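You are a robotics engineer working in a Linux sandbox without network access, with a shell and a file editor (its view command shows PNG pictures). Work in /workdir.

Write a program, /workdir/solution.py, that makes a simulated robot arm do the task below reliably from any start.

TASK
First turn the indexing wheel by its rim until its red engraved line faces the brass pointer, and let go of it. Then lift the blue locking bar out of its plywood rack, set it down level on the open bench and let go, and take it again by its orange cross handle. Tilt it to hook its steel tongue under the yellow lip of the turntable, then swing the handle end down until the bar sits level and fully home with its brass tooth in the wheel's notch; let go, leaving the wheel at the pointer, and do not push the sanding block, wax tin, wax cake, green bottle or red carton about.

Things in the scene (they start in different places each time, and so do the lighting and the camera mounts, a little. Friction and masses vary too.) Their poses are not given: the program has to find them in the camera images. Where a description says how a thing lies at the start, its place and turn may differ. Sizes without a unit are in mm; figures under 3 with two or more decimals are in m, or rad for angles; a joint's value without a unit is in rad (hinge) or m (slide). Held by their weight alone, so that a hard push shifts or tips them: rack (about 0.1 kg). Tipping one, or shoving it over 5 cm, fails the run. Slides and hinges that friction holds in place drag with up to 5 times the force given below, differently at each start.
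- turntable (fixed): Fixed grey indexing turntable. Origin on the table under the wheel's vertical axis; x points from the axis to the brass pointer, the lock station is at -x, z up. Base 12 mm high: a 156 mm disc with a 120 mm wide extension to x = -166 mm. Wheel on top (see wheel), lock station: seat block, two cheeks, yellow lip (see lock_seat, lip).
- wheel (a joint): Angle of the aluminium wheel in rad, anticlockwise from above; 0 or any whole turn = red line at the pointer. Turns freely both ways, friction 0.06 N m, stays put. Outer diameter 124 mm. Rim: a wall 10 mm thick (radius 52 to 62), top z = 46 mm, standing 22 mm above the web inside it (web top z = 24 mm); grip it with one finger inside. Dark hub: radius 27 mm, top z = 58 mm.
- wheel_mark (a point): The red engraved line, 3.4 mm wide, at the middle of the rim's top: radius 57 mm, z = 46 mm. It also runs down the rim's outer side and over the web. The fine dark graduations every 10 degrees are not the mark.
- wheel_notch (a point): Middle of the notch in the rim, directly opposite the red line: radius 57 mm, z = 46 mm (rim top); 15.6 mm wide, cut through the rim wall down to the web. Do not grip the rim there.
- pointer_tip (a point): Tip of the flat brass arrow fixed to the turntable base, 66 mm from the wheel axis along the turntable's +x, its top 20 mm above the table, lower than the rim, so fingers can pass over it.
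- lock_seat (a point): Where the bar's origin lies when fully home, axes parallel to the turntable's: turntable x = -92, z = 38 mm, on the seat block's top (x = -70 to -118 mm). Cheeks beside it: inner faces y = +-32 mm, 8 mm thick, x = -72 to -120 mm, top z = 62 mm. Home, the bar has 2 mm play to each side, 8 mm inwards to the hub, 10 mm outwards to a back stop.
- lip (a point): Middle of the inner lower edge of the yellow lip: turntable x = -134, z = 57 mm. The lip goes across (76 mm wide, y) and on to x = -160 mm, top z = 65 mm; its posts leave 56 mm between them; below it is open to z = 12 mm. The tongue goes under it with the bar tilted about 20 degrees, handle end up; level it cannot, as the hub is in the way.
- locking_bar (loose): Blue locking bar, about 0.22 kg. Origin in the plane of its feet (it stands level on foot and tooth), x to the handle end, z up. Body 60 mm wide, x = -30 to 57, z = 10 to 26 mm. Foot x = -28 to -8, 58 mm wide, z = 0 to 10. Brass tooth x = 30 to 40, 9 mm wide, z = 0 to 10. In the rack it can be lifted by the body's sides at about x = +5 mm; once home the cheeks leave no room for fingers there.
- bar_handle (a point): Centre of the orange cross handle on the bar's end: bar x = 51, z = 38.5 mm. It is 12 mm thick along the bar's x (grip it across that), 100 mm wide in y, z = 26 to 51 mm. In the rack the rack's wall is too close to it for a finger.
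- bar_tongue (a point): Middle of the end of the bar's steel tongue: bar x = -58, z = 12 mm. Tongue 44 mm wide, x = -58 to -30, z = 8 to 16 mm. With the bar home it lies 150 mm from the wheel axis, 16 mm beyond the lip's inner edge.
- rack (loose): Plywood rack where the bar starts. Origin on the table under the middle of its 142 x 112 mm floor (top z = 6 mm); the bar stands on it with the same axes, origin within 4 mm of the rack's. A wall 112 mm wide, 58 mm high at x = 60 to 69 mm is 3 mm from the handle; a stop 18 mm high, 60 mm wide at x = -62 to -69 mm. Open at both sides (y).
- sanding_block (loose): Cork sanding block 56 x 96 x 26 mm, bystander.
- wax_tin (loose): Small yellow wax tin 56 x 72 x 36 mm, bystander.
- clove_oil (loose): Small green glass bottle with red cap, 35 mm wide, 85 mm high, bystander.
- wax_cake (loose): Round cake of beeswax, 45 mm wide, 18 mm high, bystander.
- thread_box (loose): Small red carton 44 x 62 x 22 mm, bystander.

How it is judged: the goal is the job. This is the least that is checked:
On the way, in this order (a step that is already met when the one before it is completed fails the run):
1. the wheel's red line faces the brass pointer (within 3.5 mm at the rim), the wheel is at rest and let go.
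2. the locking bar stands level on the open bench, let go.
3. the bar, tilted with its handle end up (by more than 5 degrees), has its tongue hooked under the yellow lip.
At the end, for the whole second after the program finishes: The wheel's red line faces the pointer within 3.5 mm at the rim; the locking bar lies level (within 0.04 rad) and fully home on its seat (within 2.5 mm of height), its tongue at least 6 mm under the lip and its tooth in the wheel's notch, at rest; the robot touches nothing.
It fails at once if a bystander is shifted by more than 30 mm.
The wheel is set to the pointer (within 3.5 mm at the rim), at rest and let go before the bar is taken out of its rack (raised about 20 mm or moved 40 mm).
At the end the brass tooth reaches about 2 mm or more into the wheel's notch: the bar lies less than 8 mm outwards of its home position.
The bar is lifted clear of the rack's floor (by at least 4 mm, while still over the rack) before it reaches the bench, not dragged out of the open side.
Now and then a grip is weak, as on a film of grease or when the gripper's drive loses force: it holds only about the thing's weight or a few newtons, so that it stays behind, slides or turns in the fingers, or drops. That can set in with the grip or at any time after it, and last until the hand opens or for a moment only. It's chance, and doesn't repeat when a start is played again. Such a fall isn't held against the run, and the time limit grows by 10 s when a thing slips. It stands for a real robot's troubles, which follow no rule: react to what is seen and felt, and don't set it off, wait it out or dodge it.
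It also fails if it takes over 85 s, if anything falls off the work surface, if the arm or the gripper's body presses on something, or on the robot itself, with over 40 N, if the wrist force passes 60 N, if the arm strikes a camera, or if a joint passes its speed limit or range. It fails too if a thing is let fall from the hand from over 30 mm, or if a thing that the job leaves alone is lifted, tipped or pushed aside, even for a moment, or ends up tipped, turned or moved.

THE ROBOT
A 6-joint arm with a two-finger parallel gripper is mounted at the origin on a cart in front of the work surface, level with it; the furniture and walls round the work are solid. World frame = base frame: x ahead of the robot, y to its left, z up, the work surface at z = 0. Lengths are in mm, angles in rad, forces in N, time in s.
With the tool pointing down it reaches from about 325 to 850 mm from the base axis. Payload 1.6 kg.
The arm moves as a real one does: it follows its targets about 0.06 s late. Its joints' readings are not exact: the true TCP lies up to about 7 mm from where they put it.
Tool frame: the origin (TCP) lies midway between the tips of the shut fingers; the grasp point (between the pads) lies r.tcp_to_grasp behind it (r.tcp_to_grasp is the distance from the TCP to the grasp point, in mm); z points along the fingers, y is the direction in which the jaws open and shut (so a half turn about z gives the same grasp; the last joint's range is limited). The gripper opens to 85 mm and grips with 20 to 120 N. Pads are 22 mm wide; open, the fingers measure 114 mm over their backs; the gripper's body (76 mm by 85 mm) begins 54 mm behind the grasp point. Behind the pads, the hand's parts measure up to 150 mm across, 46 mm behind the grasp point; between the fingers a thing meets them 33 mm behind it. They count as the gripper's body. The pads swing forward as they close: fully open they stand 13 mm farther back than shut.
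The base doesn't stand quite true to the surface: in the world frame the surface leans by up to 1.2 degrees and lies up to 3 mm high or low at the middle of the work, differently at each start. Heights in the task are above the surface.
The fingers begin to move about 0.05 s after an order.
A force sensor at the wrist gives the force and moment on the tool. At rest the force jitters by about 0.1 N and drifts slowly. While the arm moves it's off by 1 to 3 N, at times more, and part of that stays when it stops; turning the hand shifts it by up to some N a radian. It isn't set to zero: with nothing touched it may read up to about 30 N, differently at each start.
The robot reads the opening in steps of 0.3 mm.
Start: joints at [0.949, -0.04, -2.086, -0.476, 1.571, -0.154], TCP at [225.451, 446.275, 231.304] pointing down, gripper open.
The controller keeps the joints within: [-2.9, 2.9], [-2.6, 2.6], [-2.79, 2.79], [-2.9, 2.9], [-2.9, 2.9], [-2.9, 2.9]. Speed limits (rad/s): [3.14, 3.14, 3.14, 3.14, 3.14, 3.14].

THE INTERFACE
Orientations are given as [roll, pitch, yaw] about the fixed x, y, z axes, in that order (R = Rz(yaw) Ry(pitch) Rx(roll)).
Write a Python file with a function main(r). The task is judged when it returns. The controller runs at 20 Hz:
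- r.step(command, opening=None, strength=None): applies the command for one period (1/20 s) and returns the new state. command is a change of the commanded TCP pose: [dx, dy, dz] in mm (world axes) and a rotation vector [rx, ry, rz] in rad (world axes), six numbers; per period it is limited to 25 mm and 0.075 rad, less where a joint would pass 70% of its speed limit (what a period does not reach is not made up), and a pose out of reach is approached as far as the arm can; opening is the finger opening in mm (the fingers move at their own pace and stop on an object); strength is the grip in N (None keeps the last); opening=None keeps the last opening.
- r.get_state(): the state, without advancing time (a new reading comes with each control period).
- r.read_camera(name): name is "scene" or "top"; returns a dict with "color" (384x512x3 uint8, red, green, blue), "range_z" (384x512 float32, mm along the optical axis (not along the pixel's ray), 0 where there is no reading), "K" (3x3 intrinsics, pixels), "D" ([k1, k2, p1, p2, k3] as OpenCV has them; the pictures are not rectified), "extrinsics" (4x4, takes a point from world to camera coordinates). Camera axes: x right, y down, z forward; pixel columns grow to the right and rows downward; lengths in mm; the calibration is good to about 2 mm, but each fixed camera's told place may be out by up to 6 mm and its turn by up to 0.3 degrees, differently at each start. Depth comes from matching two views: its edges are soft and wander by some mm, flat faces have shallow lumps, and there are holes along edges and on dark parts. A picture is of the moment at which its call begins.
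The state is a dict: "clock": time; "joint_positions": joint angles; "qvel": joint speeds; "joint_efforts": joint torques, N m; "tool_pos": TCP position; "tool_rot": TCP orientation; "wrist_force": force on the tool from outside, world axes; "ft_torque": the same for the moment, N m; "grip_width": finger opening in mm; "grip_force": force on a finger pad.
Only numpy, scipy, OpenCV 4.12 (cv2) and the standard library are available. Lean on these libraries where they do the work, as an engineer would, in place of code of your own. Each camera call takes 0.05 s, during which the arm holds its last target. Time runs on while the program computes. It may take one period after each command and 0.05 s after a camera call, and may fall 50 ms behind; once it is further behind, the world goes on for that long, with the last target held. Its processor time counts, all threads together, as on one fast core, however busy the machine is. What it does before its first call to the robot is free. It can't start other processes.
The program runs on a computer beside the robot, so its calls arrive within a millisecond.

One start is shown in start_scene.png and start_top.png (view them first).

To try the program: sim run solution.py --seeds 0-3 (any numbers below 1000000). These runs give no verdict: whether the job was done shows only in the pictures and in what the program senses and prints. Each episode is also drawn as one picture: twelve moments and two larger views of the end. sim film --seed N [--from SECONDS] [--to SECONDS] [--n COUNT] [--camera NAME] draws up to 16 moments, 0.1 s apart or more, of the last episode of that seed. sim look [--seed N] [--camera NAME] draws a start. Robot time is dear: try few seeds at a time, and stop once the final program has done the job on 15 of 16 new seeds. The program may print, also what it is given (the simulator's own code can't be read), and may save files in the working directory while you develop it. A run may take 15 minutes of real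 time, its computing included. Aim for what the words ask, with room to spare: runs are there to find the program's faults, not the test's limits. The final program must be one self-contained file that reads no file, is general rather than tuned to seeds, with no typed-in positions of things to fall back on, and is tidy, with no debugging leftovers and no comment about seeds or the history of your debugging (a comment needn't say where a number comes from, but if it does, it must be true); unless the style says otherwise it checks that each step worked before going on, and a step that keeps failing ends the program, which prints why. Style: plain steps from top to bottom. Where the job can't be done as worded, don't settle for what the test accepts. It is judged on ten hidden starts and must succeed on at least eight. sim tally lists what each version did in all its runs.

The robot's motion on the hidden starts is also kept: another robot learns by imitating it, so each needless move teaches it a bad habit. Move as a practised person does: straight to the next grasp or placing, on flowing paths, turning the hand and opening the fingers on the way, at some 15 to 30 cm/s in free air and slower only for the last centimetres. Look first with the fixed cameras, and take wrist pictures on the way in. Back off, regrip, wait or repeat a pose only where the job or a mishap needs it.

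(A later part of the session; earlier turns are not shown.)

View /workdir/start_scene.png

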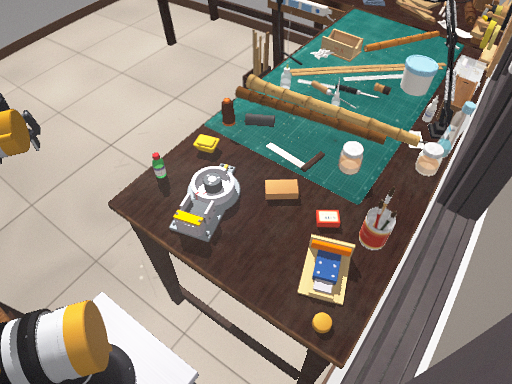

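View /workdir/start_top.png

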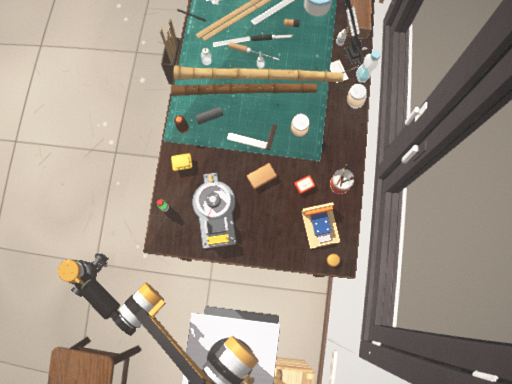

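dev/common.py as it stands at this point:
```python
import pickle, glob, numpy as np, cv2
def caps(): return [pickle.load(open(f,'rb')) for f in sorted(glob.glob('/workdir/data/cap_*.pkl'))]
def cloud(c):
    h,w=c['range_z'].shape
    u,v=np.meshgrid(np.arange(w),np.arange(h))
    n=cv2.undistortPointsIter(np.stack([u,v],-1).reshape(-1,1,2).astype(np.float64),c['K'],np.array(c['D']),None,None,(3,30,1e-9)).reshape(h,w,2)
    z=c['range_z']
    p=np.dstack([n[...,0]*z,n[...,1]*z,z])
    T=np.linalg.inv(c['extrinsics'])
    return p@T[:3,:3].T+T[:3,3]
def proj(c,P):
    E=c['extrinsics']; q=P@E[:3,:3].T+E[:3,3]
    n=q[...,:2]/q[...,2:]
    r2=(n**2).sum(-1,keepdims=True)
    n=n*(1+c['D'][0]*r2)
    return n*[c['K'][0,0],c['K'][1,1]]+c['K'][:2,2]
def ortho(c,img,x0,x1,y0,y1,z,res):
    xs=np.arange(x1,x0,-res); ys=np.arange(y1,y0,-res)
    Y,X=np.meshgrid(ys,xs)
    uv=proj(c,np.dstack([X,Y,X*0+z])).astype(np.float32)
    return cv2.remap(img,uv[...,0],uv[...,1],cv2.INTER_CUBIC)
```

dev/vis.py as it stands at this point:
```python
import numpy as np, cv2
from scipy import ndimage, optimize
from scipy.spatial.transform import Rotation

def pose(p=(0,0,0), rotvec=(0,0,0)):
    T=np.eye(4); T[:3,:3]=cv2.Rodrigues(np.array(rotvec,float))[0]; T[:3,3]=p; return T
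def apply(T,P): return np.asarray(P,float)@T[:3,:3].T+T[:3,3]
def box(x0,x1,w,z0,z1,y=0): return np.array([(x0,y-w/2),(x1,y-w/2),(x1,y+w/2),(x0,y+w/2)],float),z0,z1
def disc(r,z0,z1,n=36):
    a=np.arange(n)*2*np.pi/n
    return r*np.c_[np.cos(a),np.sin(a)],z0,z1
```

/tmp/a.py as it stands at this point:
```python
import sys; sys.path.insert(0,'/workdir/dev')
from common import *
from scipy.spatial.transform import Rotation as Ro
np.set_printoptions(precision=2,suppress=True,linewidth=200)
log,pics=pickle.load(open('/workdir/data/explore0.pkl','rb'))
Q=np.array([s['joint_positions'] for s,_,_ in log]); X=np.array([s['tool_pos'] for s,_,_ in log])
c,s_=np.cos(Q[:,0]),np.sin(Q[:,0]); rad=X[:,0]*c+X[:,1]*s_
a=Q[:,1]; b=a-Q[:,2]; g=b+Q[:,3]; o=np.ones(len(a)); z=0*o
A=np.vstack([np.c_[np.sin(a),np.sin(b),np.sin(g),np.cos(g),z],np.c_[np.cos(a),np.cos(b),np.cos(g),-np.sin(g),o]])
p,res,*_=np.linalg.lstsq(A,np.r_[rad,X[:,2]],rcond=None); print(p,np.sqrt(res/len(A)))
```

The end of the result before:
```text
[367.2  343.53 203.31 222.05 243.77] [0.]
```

```bash
cd /workdir; cat > dev/vis.py <<'E'
import cv2
import numpy as np
from scipy import ndimage
from scipy.optimize import least_squares
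from scipy.spatial.transform import Rotation


class Failure(Exception):
    """A step cannot be done; the message says why."""


# ---------------------------------------------------------------- geometry

def frame(x=0.0, y=0.0, z=0.0, roll=0.0, pitch=0.0, yaw=0.0):
    T = np.eye(4)
    T[:3, :3] = Rotation.from_euler("xyz", [roll, pitch, yaw]).as_matrix()
    T[:3, 3] = x, y, z
    return T


def nudge(v):
    """Frame from a shift v[:3] and a rotation vector v[3:]."""
    T = np.eye(4)
    T[:3, :3] = cv2.Rodrigues(np.array(v[3:6], float))[0]
    T[:3, 3] = v[:3]
    return T


def apply(T, points):
    return np.asarray(points, float) @ T[:3, :3].T + T[:3, 3]


inv = np.linalg.inv


def heading(T):
    return np.arctan2(T[1, 0], T[0, 0])


def lean(T):
    return np.arccos(np.clip(T[2, 2], -1, 1))


def wrap(angle):
    return (angle + np.pi) % (2 * np.pi) - np.pi


def polar(radius, angle, z):
    return np.stack(np.broadcast_arrays(radius * np.cos(angle), radius * np.sin(angle), z), -1)


# ---------------------------------------------------------------- shapes

# Weights on red, green and blue that make a part's edges stand out.
GREY, YELLOW, BLUE, ORANGE = (0, 0.3, 0.7), (0.6, 0.4, -1), (-1, 0, 1), (1, -0.5, -0.5)


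class Shape:
    """Boxes and rings that make up a thing, with points along their edges."""

    def __init__(self):
        self.solids = []
        self.edges = np.empty((0, 9))    # point, direction, colour weights

    def box(self, x0, x1, width, z0, z1, colour=None, y=0.0, top_only=False):
        lo, hi = np.array([x0, y - width / 2, z0]), np.array([x1, y + width / 2, z1])
        self.solids.append(lambda p: ((p > lo) & (p < hi)).all(-1))
        for a in range(2 if top_only else 3):
            b, c = [k for k in range(3) if k != a]
            for side_b in (lo, hi):
                for side_c in (hi,) if top_only else (lo, hi):
                    points = np.zeros((int((hi[a] - lo[a] - 4) / 3), 3))
                    points[:, a] = np.linspace(lo[a] + 4, hi[a] - 4, len(points))
                    points[:, b], points[:, c] = side_b[b], side_c[c]
                    self.add_edges(points, np.eye(3)[a], colour)
        return self

    def ring(self, r0, r1, z0, z1, colour=None, top_only=False):
        def holds(p):
            radius = np.hypot(p[..., 0], p[..., 1])
            return (radius >= r0) & (radius < r1) & (p[..., 2] > z0) & (p[..., 2] < z1)
        self.solids.append(holds)
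        for radius in (r0, r1):
            angles = np.linspace(0, 2 * np.pi, int(2 * radius), endpoint=False)
            for z in (z1,) if top_only else (z0, z1):
                self.add_edges(polar(radius, angles, z), polar(1, angles + np.pi / 2, 0), colour)
        return self

    def add_edges(self, points, directions, colour):
        if colour is not None:
            rows = np.hstack(np.broadcast_arrays(points, directions, colour))
            self.edges = np.vstack([self.edges, rows])

    def in_view(self, points, eye):
        """Which points the shape itself does not hide from an eye (all in its own frame)."""
        rays = eye - points
        rays /= np.linalg.norm(rays, axis=-1, keepdims=True)
        along = points[..., None, :] + rays[..., None, :] * np.r_[0.3, 2:80:4][:, None]
        hidden = np.any([holds(along).any(-1) for holds in self.solids], 0)
        return ~hidden & ~np.any([holds(points - rays * 0.01) & holds(points + [0, 0, -0.01]) & False for holds in self.solids], 0)


TURNTABLE = (Shape()
             .ring(0, 78, 0, 12, GREY, top_only=True)                     # base
             .box(-166, -50, 120, 0, 12, GREY, top_only=True)
             .box(70, 105, 50, 0, 12, GREY, top_only=True)                # tab under the pointer
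             .ring(0, 77, 0, 12.5).box(-100, 0, 118, 0, 12.5).box(0, 90, 48, 0, 12.5)
             .ring(0, 61, 12, 24)                                         # web
             .ring(52, 62, 12, 46, GREY, top_only=True)                   # rim
             .ring(0, 27, 24, 58, GREY)                                   # hub
             .box(-118, -70, 64, 12, 38)                                  # seat
             .box(-120, -72, 8, 12, 62, GREY, y=36, top_only=True)        # cheeks
             .box(-120, -72, 8, 12, 62, GREY, y=-36, top_only=True)
             .box(-165, -134, 76, 12, 56)                                 # posts and back stop
             .box(-160, -134, 76, 57, 65, YELLOW))                        # lip
BAR = (Shape()
       .box(-30, 57, 60, 10, 26, BLUE)                                    # body
       .box(45, 57, 100, 26, 51, ORANGE)                                  # handle
       .box(-58, -30, 44, 8, 16))                                         # tongue
CAP = Shape().ring(0, 31, -17, 0, YELLOW)                                 # yellow cap on the wrist
CAP_IN_TOOL = frame(z=-275, roll=np.pi)


# ---------------------------------------------------------------- cameras

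class Camera:
    """A fixed camera, its pose and its latest picture."""

    def __init__(self, r, name):
        self.r, self.name = r, name
        shot = self.shoot()
        self.K, self.D = np.array(shot["K"], float), np.array(shot["D"], float)
        self.told = self.extrinsics = np.array(shot["extrinsics"], float)
        v, u = np.mgrid[:self.depth.shape[0], :self.depth.shape[1]]
        pixels = np.dstack([u, v]).astype(np.float32)
        rays = cv2.undistortPoints(pixels.reshape(-1, 1, 2), self.K, self.D).reshape(pixels.shape)
        self.rays = np.dstack([rays, np.ones_like(rays[..., 0])])

    def shoot(self):
        shot = self.r.read_camera(self.name)
        self.rgb, self.depth = shot["color"].astype(np.float32), shot["range_z"]
        return shot

    def eye(self):
        return inv(self.extrinsics)[:3, 3]

    def project(self, points, extrinsics=None):
        local = apply(self.extrinsics if extrinsics is None else extrinsics, points)
        pixels = cv2.projectPoints(local.reshape(-1, 3), np.zeros(3), np.zeros(3), self.K, self.D)[0]
        return pixels.reshape(local.shape[:-1] + (2,))

    def sample(self, image, pixels):
        return cv2.remap(image, pixels.astype(np.float32), None, cv2.INTER_LINEAR)

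    def cloud(self, T):
        """The depth picture as points in frame T; NaN where there is no reading."""
        depth = np.where(self.depth > 0, self.depth, np.nan)
        return apply(inv(self.extrinsics @ T), self.rays * depth[..., None])

    def sees(self, shape, T, points):
        """Which points of a shape at T are in the picture, and hidden by neither it nor the arm."""
        world = apply(T, points)
        depth = self.sample(cv2.erode(np.where(self.depth > 0, self.depth, 1e4), np.ones((3, 3))),
                            self.project(world)[None])[0]
        return shape.in_view(points, apply(inv(T), self.eye())) & (depth > apply(self.extrinsics, world)[:, 2] - 90)

    def match(self, edges, T, reach):
        """For edge points at T, the picture's edge within reach pixels: points, pixels, normals."""
        points = apply(T, edges[:, :3])
        pixels = self.project(points)
        along = self.project(apply(T, edges[:, :3] + edges[:, 3:6])) - pixels
        normals = along[:, ::-1] * [1, -1] / (np.linalg.norm(along, axis=1, keepdims=True) + 1e-9)
        steps = np.arange(-reach - 1, reach + 1.01, 0.25)
        colours = self.sample(self.rgb, pixels[:, None] + normals[:, None] * steps[:, None])
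        profile = np.einsum("nsc,nc->ns", colours, edges[:, 6:])
        slope = abs(ndimage.gaussian_filter1d(profile, 1.8, order=1, mode="nearest")) * 4
        peak = (slope >= np.roll(slope, 1, 1)) & (slope > np.roll(slope, -1, 1)) & (abs(steps) <= reach)
        score = peak * slope * np.exp(-(steps / reach) ** 2)
        best, rows = score.argmax(1), np.arange(len(edges))
        before, at, after = (slope[rows, best + k] for k in (-1, 0, 1))
        shift = steps[best] + 0.125 * (after - before) / np.maximum(2 * at - before - after, 1e-6)
        found = score[rows, best] > 10
        return edges[found, :3], (pixels + normals * shift[:, None])[found], normals[found]

    def misfit(self, matches, T, extrinsics=None):
        points, pixels, normals = matches
        if not len(points):
            return np.zeros(0)
        return ((self.project(apply(T, points), extrinsics) - pixels) * normals).sum(1)


def robust(errors):
    """Pixel errors as residuals in which false matches count for little."""
    return np.sign(errors) * np.sqrt(np.log1p((errors / 0.6) ** 2))


def fit(cameras, shape, start, spread, reaches=(4, 2.5, 1.5)):
    """Pose of a shape from its edges, near start; spread is the doubt in its six own axes.

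    Returns the pose and the number of edge points that agree with it.
    """
    spread = np.array(spread, float)
    visible = [shape.edges[c.sees(shape, start, shape.edges[:, :3])] for c in cameras]
    views = [(c, edges) for c, edges in zip(cameras, visible) if len(edges)]
    if not views:
        return start, 0
    x = np.zeros(6)
    for reach in reaches:
        matches = [(c, c.match(edges, start @ nudge(x * spread), reach)) for c, edges in views]

        def errors(x):
            T = start @ nudge(x * spread)
            return np.concatenate([c.misfit(m, T) for c, m in matches])

        x = least_squares(lambda x: np.r_[robust(errors(x) * 1.5 / reach) * reach / 1.5, x], x, method="lm", ftol=1e-2).x
    return start @ nudge(x * spread), int((abs(errors(x)) < 0.7).sum())


# ---------------------------------------------------------------- finding things

def is_blue(rgb):
    return (rgb[..., 2] > 1.6 * rgb[..., 0] + 15) & (rgb[..., 2] > 1.25 * rgb[..., 1])


def is_orange(rgb):
    return (rgb[..., 0] > 1.25 * rgb[..., 1]) & (rgb[..., 0] > 2.5 * rgb[..., 2]) & (rgb[..., 0] > 100)


def is_yellow(rgb):
    return (rgb[..., 1] > 0.75 * rgb[..., 0]) & (rgb[..., 1] > 1.5 * rgb[..., 2]) & (rgb[..., 1] > 100)


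def is_grey(rgb):
    return (np.ptp(rgb, axis=-1) < 0.2 * rgb.max(-1)) & (rgb.max(-1) > 60)


def in_reach(points):
    radius = np.hypot(points[..., 0], points[..., 1])
    return (radius > 325) & (radius < 850) & (points[..., 0] > 0)


def largest_blob(mask, what):
    count, labels, stats, _ = cv2.connectedComponentsWithStats(mask.astype(np.uint8))
    if count < 2 or stats[1:, cv2.CC_STAT_AREA].max() < 12:
        raise Failure(f"cannot see {what}")
    return labels == 1 + stats[1:, cv2.CC_STAT_AREA].argmax()


def plane_frame(slope_x, slope_y, height):
    return nudge([0, 0, height, slope_y, -slope_x, 0])


def find_bench(camera):
    """The bench's plane as one camera's depth has it, its colour and some of its points."""
    points = camera.cloud(np.eye(4))[::2, ::2]
    rgb = cv2.blur(camera.rgb, (5, 5))[::2, ::2]
    level = in_reach(points) & (abs(points[..., 2]) < 25)
    colour = np.median(rgb[level], 0)
    points = points[level & (abs(rgb - colour).max(-1) < 16)]
    A, keep = np.c_[points[:, :2], np.ones(len(points))], np.ones(len(points), bool)
    for _ in range(3):
        plane = np.linalg.lstsq(A[keep], points[keep, 2], rcond=None)[0]
        error = A @ plane - points[:, 2]
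        keep = abs(error) < 2.5 * error[keep].std()
    return plane_frame(*plane), colour, points[keep]


def spot_turntable(camera, bench, points):
    """Rough pose of the turntable: the large grey thing, with the yellow lip at its rear end."""
    low = in_reach(points) & (points[..., 2] > -15) & (points[..., 2] < 85)
    grey = largest_blob(low & is_grey(camera.rgb), "the turntable")
    middle = np.median(points[grey], 0)
    near = np.linalg.norm(points - middle, axis=-1) < 170
    beside = cv2.dilate(grey.astype(np.uint8), np.ones((13, 13))) > 0
    lip = largest_blob(near & beside & is_yellow(camera.rgb) & (points[..., 2] > 45), "the yellow lip")
    lip = points[lip].mean(0)
    wheel = points[grey & (np.linalg.norm(points - lip, axis=-1) > 90) & (points[..., 2] > 20)].mean(0)
    yaw = np.arctan2(wheel[1] - lip[1], wheel[0] - lip[0])
    return bench @ frame(*lip[:2], yaw=yaw) @ frame(147)


def spot_bar(camera, bench, points):
    """Rough pose of the bar, taken as level: the blue body and the orange handle beside it."""
    low = in_reach(points) & (points[..., 2] > -15) & (points[..., 2] < 130)
    body = points[largest_blob(low & is_blue(camera.rgb), "the blue bar")].mean(0)
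    near = np.linalg.norm(points - body, axis=-1) < 85
    handle = points[largest_blob(near & is_orange(camera.rgb) & (points[..., 2] > body[2] - 5), "the orange handle")]
    across = np.linalg.eigh(np.cov(handle[:, :2].T))[1][:, 0]
    across *= np.sign(across @ (handle.mean(0) - body)[:2])
    return bench @ frame(*body[:2], body[2] - 24, yaw=np.arctan2(across[1], across[0])) @ frame(-6)


FLAT = (15, 15, 0.01, 1e-4, 1e-4, 0.15)


def survey(cameras):
    """Bench, turntable and bar, fitted together with the errors in the cameras' told poses."""
    sightings, patches, firsts = [], [], []
    for camera in cameras:
        bench, colour, patch = find_bench(camera)
        points = camera.cloud(bench)
        table = spot_turntable(camera, bench, points)
        bar = spot_bar(camera, bench, points)
        bar = bar @ frame(z=6 - (inv(bench) @ bar)[2, 3])
        rough = table, bar
        poses = [fit([camera], shape, T, FLAT, (6, 4, 2))[0] for shape, T in ((TURNTABLE, table), (BAR, bar))]
        DEBUG.append((rough, poses))
        sightings.append([camera.match(shape.edges[camera.sees(shape, T, shape.edges[:, :3])], T, 1.5)
                          for shape, T in zip((TURNTABLE, BAR), poses)])
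        patches.append(apply(camera.told, patch[::len(patch) // 100]))
        firsts.append(poses)
    middle = np.mean([T[:3, 3] for T in firsts[0]], 0)

    def unpack(x):
        extrinsics = [nudge(x[6 * k:6 * k + 6] * [3, 3, 3, 0.002, 0.002, 0.002]) @ c.told
                      for k, c in enumerate(cameras)]
        bench = frame(*middle[:2]) @ plane_frame(x[12] * 0.012, x[13] * 0.012, x[14] * 2) @ frame(*-middle[:2])
        poses = [bench @ frame(T[0, 3] + dx, T[1, 3] + dy, z, yaw=heading(T) + turn / 100)
                 for T, (dx, dy, turn), z in zip(firsts[0], (x[17:20], x[20:23]), (0, 6))]
        return extrinsics, bench, poses

    def residuals(x, soft):
        extrinsics, bench, poses = unpack(x)
        rows = [x[:17]]
        for k, camera in enumerate(cameras):
            for matches, T in zip(sightings[k], poses):
                errors = camera.misfit(matches, T, extrinsics[k])
                rows.append((robust(errors) if soft else errors / 0.6) * 0.5)
            heights = apply(inv(extrinsics[k] @ bench), patches[k] * (1 + 0.003 * x[15 + k]))[:, 2]
            rows.append(heights / (patches[k][:, 2] / 500) ** 2)
        return np.concatenate(rows)

    x = np.zeros(23)
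    for soft in (False, True):
        x = least_squares(residuals, x, method="lm", ftol=1e-3, args=(soft,)).x
    extrinsics, bench, (table, bar) = unpack(x)
    DEBUG.append(x)
    for camera, pose in zip(cameras, extrinsics):
        camera.extrinsics = pose
    return bench, table, bar
DEBUG=[]
E
cat > dev/tools.py <<'E'
import sys; sys.path.insert(0,'/workdir/dev')
import numpy as np, cv2, pickle, glob, time
np.set_printoptions(precision=2,suppress=True,linewidth=220)
class Fake:
    def __init__(s,c): s.c=c
    def read_camera(s,n): return s.c[n][0] if isinstance(s.c[n],list) else s.c[n]
def overlay(V,cam,items,centre,k=50,size=500):
    u,v=cam.project(np.array([centre]))[0].astype(int)
    im=cv2.copyMakeBorder(cam.rgb.astype(np.uint8),200,200,200,200,0)[v-k+200:v+k+200,u-k+200:u+k+200,::-1]
    im=cv2.resize(im,(size,size),interpolation=cv2.INTER_CUBIC); f=size/(2*k)
    for shape,T in items:
        e=shape.edges[cam.sees(shape,T,shape.edges[:,:3])]
        if len(e):
          for p in (cam.project(V.apply(T,e[:,:3]))-[u-k,v-k]+.5)*f: cv2.circle(im,tuple(np.round((p-.5)*8).astype(int)),8,(0,200,0),-1,cv2.LINE_AA,3)
    return im
def sheet(ims,n,path):
    while len(ims)%n: ims.append(ims[0]*0)
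    cv2.imwrite(path,np.vstack([np.hstack(ims[i:i+n]) for i in range(0,len(ims),n)]))
def pp(T):
    from scipy.spatial.transform import Rotation as R
    return np.r_[T[:3,3],np.degrees(R.from_matrix(T[:3,:3]).as_euler('xyz'))]
E
cat > /tmp/a.py <<'E'
import sys; sys.path.insert(0,'/workdir/dev')
from tools import *; from common import caps
import vis as V
a=[];b=[]
for c in caps():
    t=time.process_time(); cams=[V.Camera(Fake(c),n) for n in('top','scene')]; t1=time.process_time()
    V.DEBUG.clear(); bench,table,bar=V.survey(cams); t2=time.process_time()
    print(f'{t1-t:.2f} {t2-t1:.2f}',pp(table),pp(bar)); print('   x',V.DEBUG[-1][:17])
    for rough,poses in V.DEBUG[:2]: print('     rough err',[pp(V.inv(p)@q)[[0,1,5]] for p,q in zip(poses,rough)],'yaw',[round(pp(p)[5]-pp(q)[5],2) for p,q in zip(poses,(table,bar))])
    for cam in cams:
        a.append(overlay(V,cam,[(V.TURNTABLE,table)],V.apply(table,[-35,0,30]),k=48))
        b.append(overlay(V,cam,[(V.BAR,bar)],V.apply(bar,[5,0,20]),k=26 if cam.name=='top' else 36))
sheet(a[:12],4,'/tmp/m.png'); sheet(b[:12],4,'/tmp/m2.png')
E
OMP_NUM_THREADS=1 OPENBLAS_NUM_THREADS=1 python3 /tmp/a.py
```

View /tmp/m.png

View /tmp/m2.png

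```text
0.05 0.49 [617.55 172.09   3.79   0.82   0.51 -16.81] [ 509.18 -145.96    5.07    0.96    0.1     8.78]
   x [-0.16 -0.49  0.21  0.85  0.12 -0.13 -0.1  -0.33 -1.24  0.2  -0.55  0.47 -0.36  1.36  0.71  0.14 -0.58]
     rough err [array([0.54, 0.45, 2.22]), array([ 2.46, -0.35, -0.87])] yaw [np.float64(-0.14), np.float64(0.15)]
     rough err [array([-2.67, -5.73, -1.34]), array([ 1.82, -0.34, -1.12])] yaw [np.float64(0.07), np.float64(-0.05)]
0.04 0.45 [606.19  81.65   1.1    0.13  -1.17   2.99] [ 482.06 -251.8     3.48    0.33   -1.13   -6.81]
   x [ 0.5   0.05 -0.29  0.04  0.71 -0.19 -0.4   0.28  0.83  0.07 -0.2   0.17  1.69  0.28 -0.36  0.43  0.12]
     rough err [array([-2.13, -0.04, -2.99]), array([2.19, 0.39, 0.86])] yaw [np.float64(-0.07), np.float64(-0.33)]
     rough err [array([ 1.53, -0.95,  0.59]), array([ 1.4 , -0.35, -2.45])] yaw [np.float64(0.07), np.float64(0.1)]
0.04 0.49 [575.35 112.17   2.13   1.19  -0.22 -14.17] [ 555.92 -180.86    2.34    0.93   -0.77   15.05]
   x [ 0.43 -0.69  0.2   0.94  0.4  -0.32 -0.72  0.65  0.1  -0.29 -0.36  0.34  0.73  1.6  -0.37 -0.99 -0.12]
     rough err [array([-0.36,  3.35,  1.09]), array([ 1.42,  0.42, -1.77])] yaw [np.float64(-0.05), np.float64(0.09)]
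     rough err [array([ 0.06, -4.82, -0.83]), array([-0.1 , -0.95, -0.21])] yaw [np.float64(0.21), np.float64(-0.03)]
0.04 0.50 [588.4  183.06  -0.33   0.33   0.68  15.62] [ 530.46 -276.22    5.3     0.31    0.69   13.55]
   x [-0.94  0.64  0.08 -0.81 -0.69  0.31  1.13  0.12  0.09  0.05  0.16 -0.05 -1.08  0.2  -0.22  0.03 -0.77]
     rough err [array([-2.77, -3.05, -2.19]), array([2.4 , 0.91, 2.09])] yaw [np.float64(-0.08), np.float64(-0.19)]
     rough err [array([ 1.03, -4.15, -1.31]), array([-0.4 , -0.08, -1.16])] yaw [np.float64(0.23), np.float64(0.0)]
0.04 0.50 [534.45  74.52   1.14  -0.33   0.54 -14.41] [ 542.29 -126.57    7.71   -0.08    0.62    9.68]
   x [-0.05  0.2   0.12 -0.12 -0.15  0.67  0.13 -0.87 -0.89  0.18 -0.25 -0.55 -0.88 -0.27  0.72  0.76  0.48]
     rough err [array([-1.06,  3.92, -1.76]), array([2.47, 0.63, 1.35])] yaw [np.float64(-0.26), np.float64(-0.33)]
     rough err [array([-0.75, -3.31,  0.36]), array([ 1.85, -0.97, -1.07])] yaw [np.float64(0.34), np.float64(0.04)]
Traceback (most recent call last):
  File "/tmp/a.py", line 7, in <module>
    V.DEBUG.clear(); bench,table,bar=V.survey(cams); t2=time.process_time()
                                     ~~~~~~~~^^^^^^
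  File "/workdir/dev/vis.py", line 303, in survey
    bar = spot_bar(camera, bench, points)
  File "/workdir/dev/vis.py", line 287, in spot_bar
    handle = points[largest_blob(near & is_orange(camera.rgb) & (points[..., 2] > body[2] - 5), "the orange handle")]
                    ~~~~~~~~~~~~^^^^^^^^^^^^^^^^^^^^^^^^^^^^^^^^^^^^^^^^^^^^^^^^^^^^^^^^^^^^^^^^^^^^^^^^^^^^^^^^^^^^
  File "/workdir/dev/vis.py", line 245, in largest_blob
    raise Failure(f"cannot see {what}")
vis.Failure: cannot see the orange handle
```

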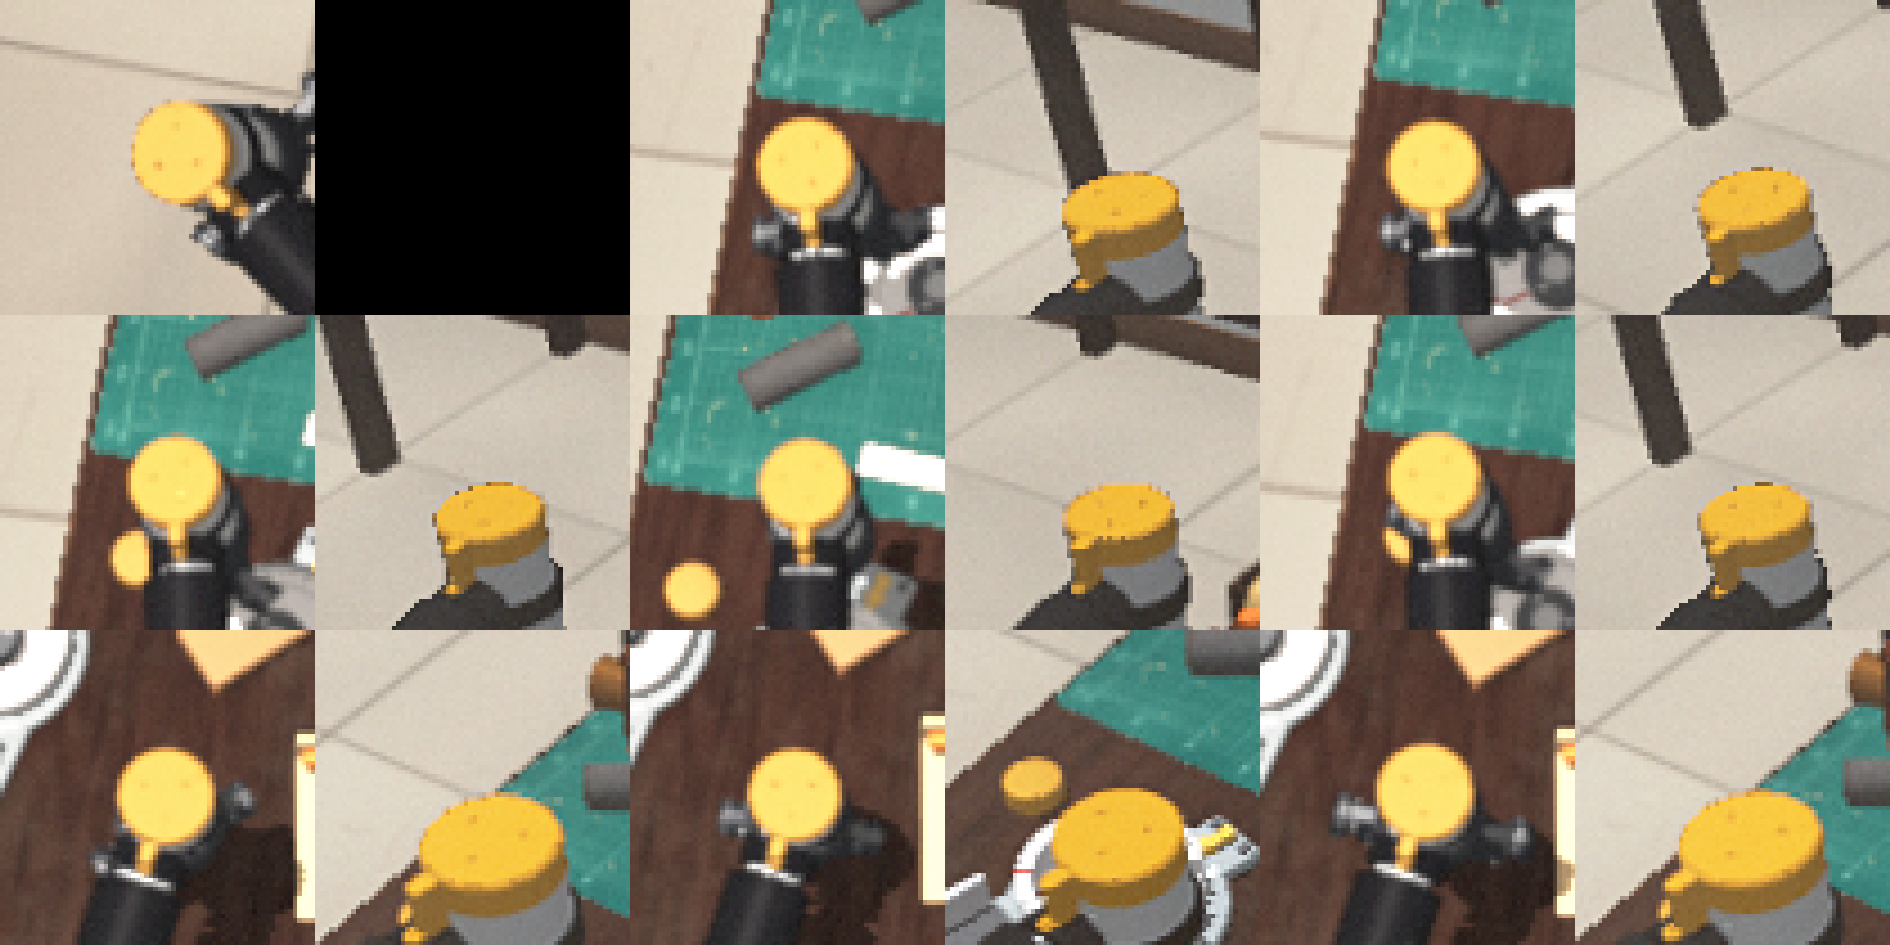

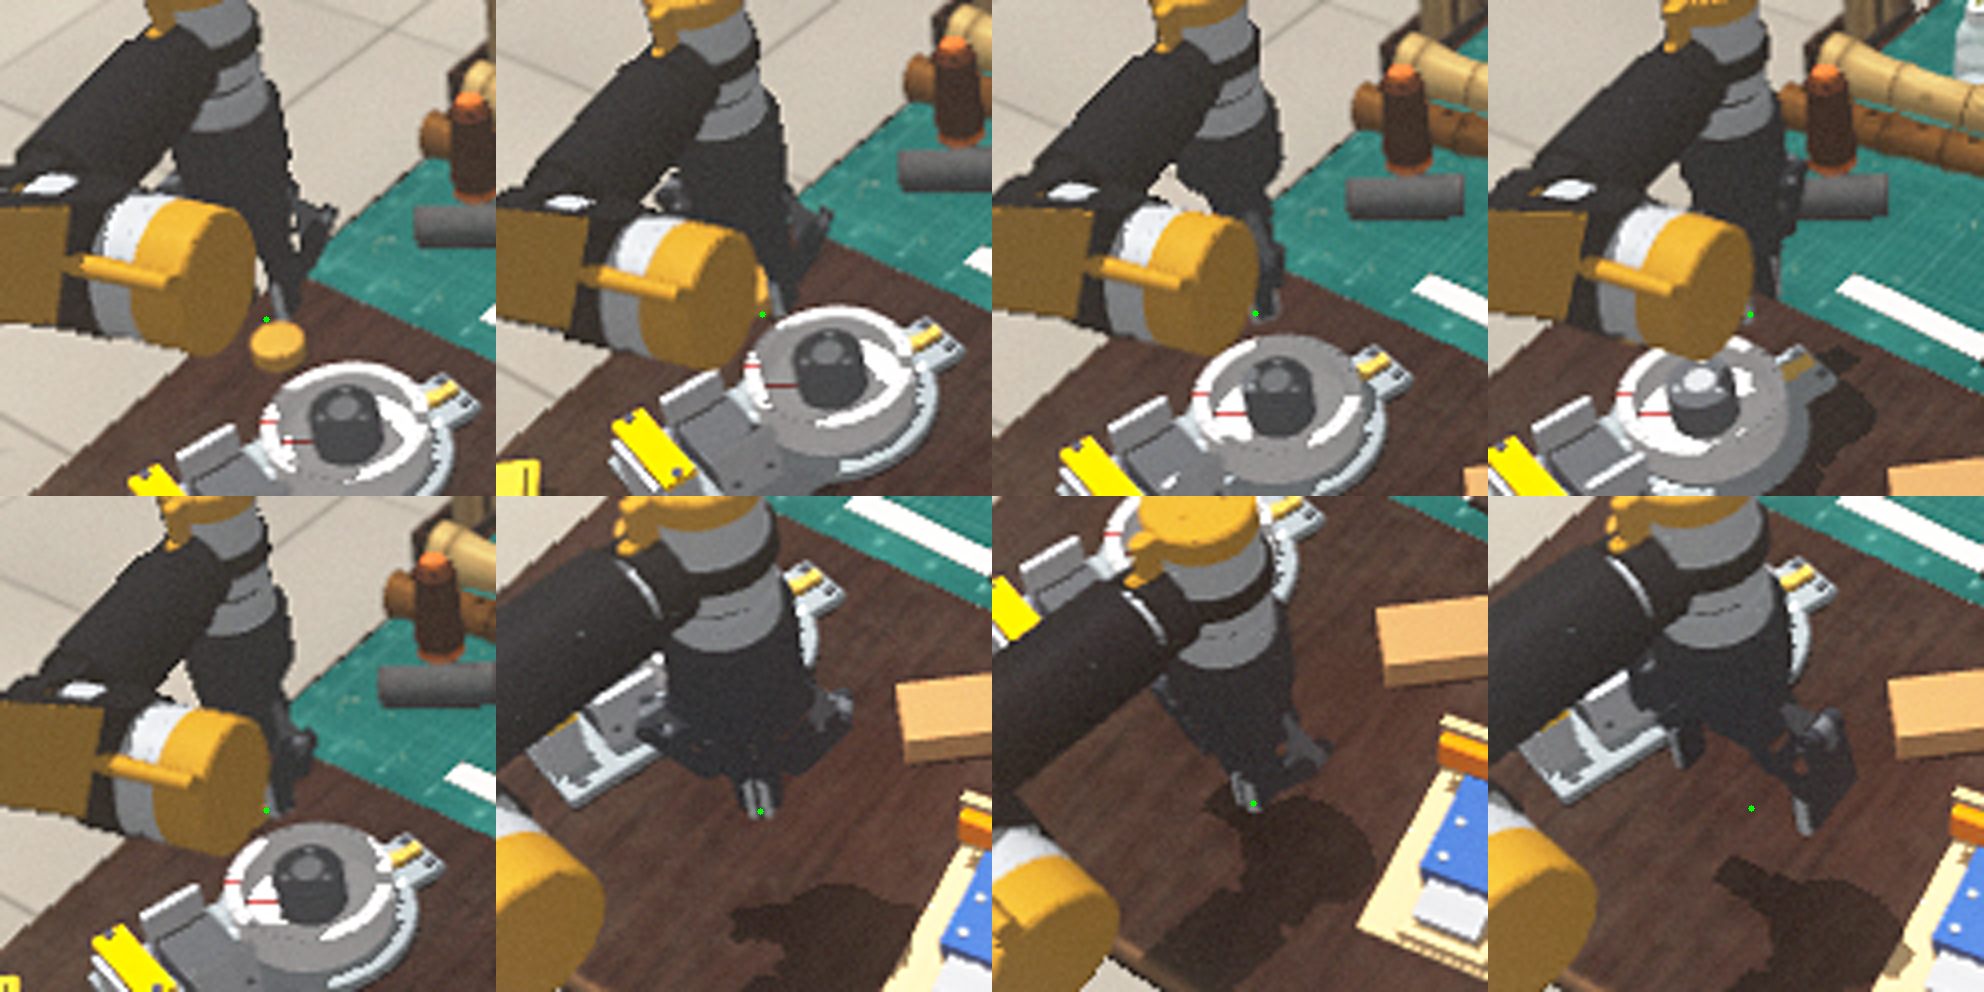

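```bash
cd /workdir; cat > /tmp/a.py <<'E'
import sys; sys.path.insert(0,'/workdir/dev')
from tools import *; from common import caps
import vis as V
ims=[]
for c in caps():
    cams=[V.Camera(Fake(c),n) for n in('scene','top')]
    for cam in cams:
        bench,col,_=V.find_bench(cam); pts=cam.cloud(bench)
        if cam.name=='scene': bar=V.spot_bar(cam,bench,pts); tb=V.spot_turntable(cam,bench,pts)
        bar=bar@V.frame(z=6-(V.inv(bench)@bar)[2,3])
        T,n=V.fit([cam],V.BAR,bar,V.FLAT,(7,4,2))
        Tt=V.fit([cam],V.TURNTABLE,V.spot_turntable(cam,bench,pts),V.FLAT,(7,4,2))[0]
        s=lambda T,p: np.median(cam.sample(cam.rgb,cam.project(V.apply(T,[[p[0],p[1]+y,p[2]] for y in (-4,-2,0,2,4)]))[None])[0],0).astype(int)
        print(cam.name[:3],n,'htop',s(T,(51,30,51)),'hside',s(T,(45,0,38)),'blue',s(T,(5,0,26)),'ply',s(T,(-20,-45,0)),'lip',s(Tt,(-147,0,65)),'base',s(Tt,(-128,-53,12)))
        ims.append(overlay(V,cam,[(V.BAR,T)],V.apply(T,[5,0,20]),k=26 if cam.name=='top' else 36,size=330))
sheet(ims,6,'/tmp/m.png')
E
python3 /tmp/a.py
```

View /tmp/m.png

```text
sce 194 htop [255 198  24] hside [182  96  39] blue [ 94 143 230] ply [254 248 200] lip [255 248   0] base [212 218 222]
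top 156 htop [255 230 114] hside [188 114  95] blue [ 95 159 240] ply [255 253 224] lip [255 255 129] base [243 243 242]
sce 175 htop [255 187   0] hside [153  73   7] blue [ 65 136 231] ply [253 241 181] lip [254 234   0] base [202 209 212]
top 188 htop [255 222 115] hside [205 123 109] blue [ 94 161 245] ply [255 249 210] lip [255 251 111] base [244 242 243]
sce 203 htop [255 203   0] hside [184  89   5] blue [ 64 125 220] ply [254 247 193] lip [255 245   0] base [217 226 228]
top 169 htop [255 220  99] hside [185 103  70] blue [ 82 133 219] ply [255 252 205] lip [255 251 109] base [206 211 206]
sce 166 htop [255 175   0] hside [174  82   3] blue [ 69 139 223] ply [255 250 184] lip [255 249   0] base [188 189 192]
top 175 htop [255 201  92] hside [184 104  76] blue [ 89 149 227] ply [255 253 210] lip [255 253 110] base [206 202 201]
sce 197 htop [255 186  28] hside [154  82  35] blue [ 84 151 234] ply [253 252 205] lip [253 248   0] base [222 226 228]
top 187 htop [255 222  98] hside [162 109  94] blue [ 99 175 247] ply [254 254 228] lip [254 254 113] base [247 248 247]
sce 171 htop [255 203   7] hside [133  58   2] blue [ 75 157 246] ply [254 252 206] lip [254 254   0] base [222 218 223]
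top 184 htop [255 227 105] hside [171 107 104] blue [105 179 251] ply [255 254 225] lip [255 255 119] base [241 237 238]
sce 188 htop [254 207  42] hside [167  83  26] blue [ 80 132 223] ply [253 247 201] lip [253 248   0] base [206 212 222]
top 189 htop [255 230 108] hside [173 107  80] blue [ 98 145 227] ply [254 251 218] lip [254 253 118] base [238 239 241]
sce 184 htop [255 207   4] hside [150  76  27] blue [ 85 148 239] ply [255 253 220] lip [255 247   0] base [214 220 221]
top 174 htop [255 225 102] hside [161 101  73] blue [ 97 167 247] ply [255 254 233] lip [255 254 109] base [239 240 239]
sce 146 htop [255 213  10] hside [174  87  31] blue [ 85 139 221] ply [255 251 194] lip [255 253   0] base [221 215 209]
top 184 htop [254 229 101] hside [183 114  81] blue [ 84 147 224] ply [254 252 211] lip [254 255 116] base [241 236 231]
sce 181 htop [255 165  10] hside [199  95  31] blue [ 86 134 216] ply [253 238 175] lip [255 242   0] base [190 190 189]
top 186 htop [255 207 105] hside [209 125  98] blue [102 155 233] ply [255 249 209] lip [255 252 120] base [224 222 219]
sce 188 htop [255 203  25] hside [132  63   7] blue [ 61 138 235] ply [254 252 214] lip [254 243   0] base [198 203 218]
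top 176 htop [255 234 118] hside [174 101  63] blue [ 92 163 244] ply [255 254 230] lip [255 253 110] base [237 237 238]
sce 212 htop [255 160   0] hside [168  80   3] blue [ 62 126 220] ply [245 224 161] lip [255 245   0] base [109 117 120]
top 179 htop [255 190  88] hside [173  94  61] blue [ 84 142 227] ply [245 232 188] lip [255 250 107] base [147 154 153]
```

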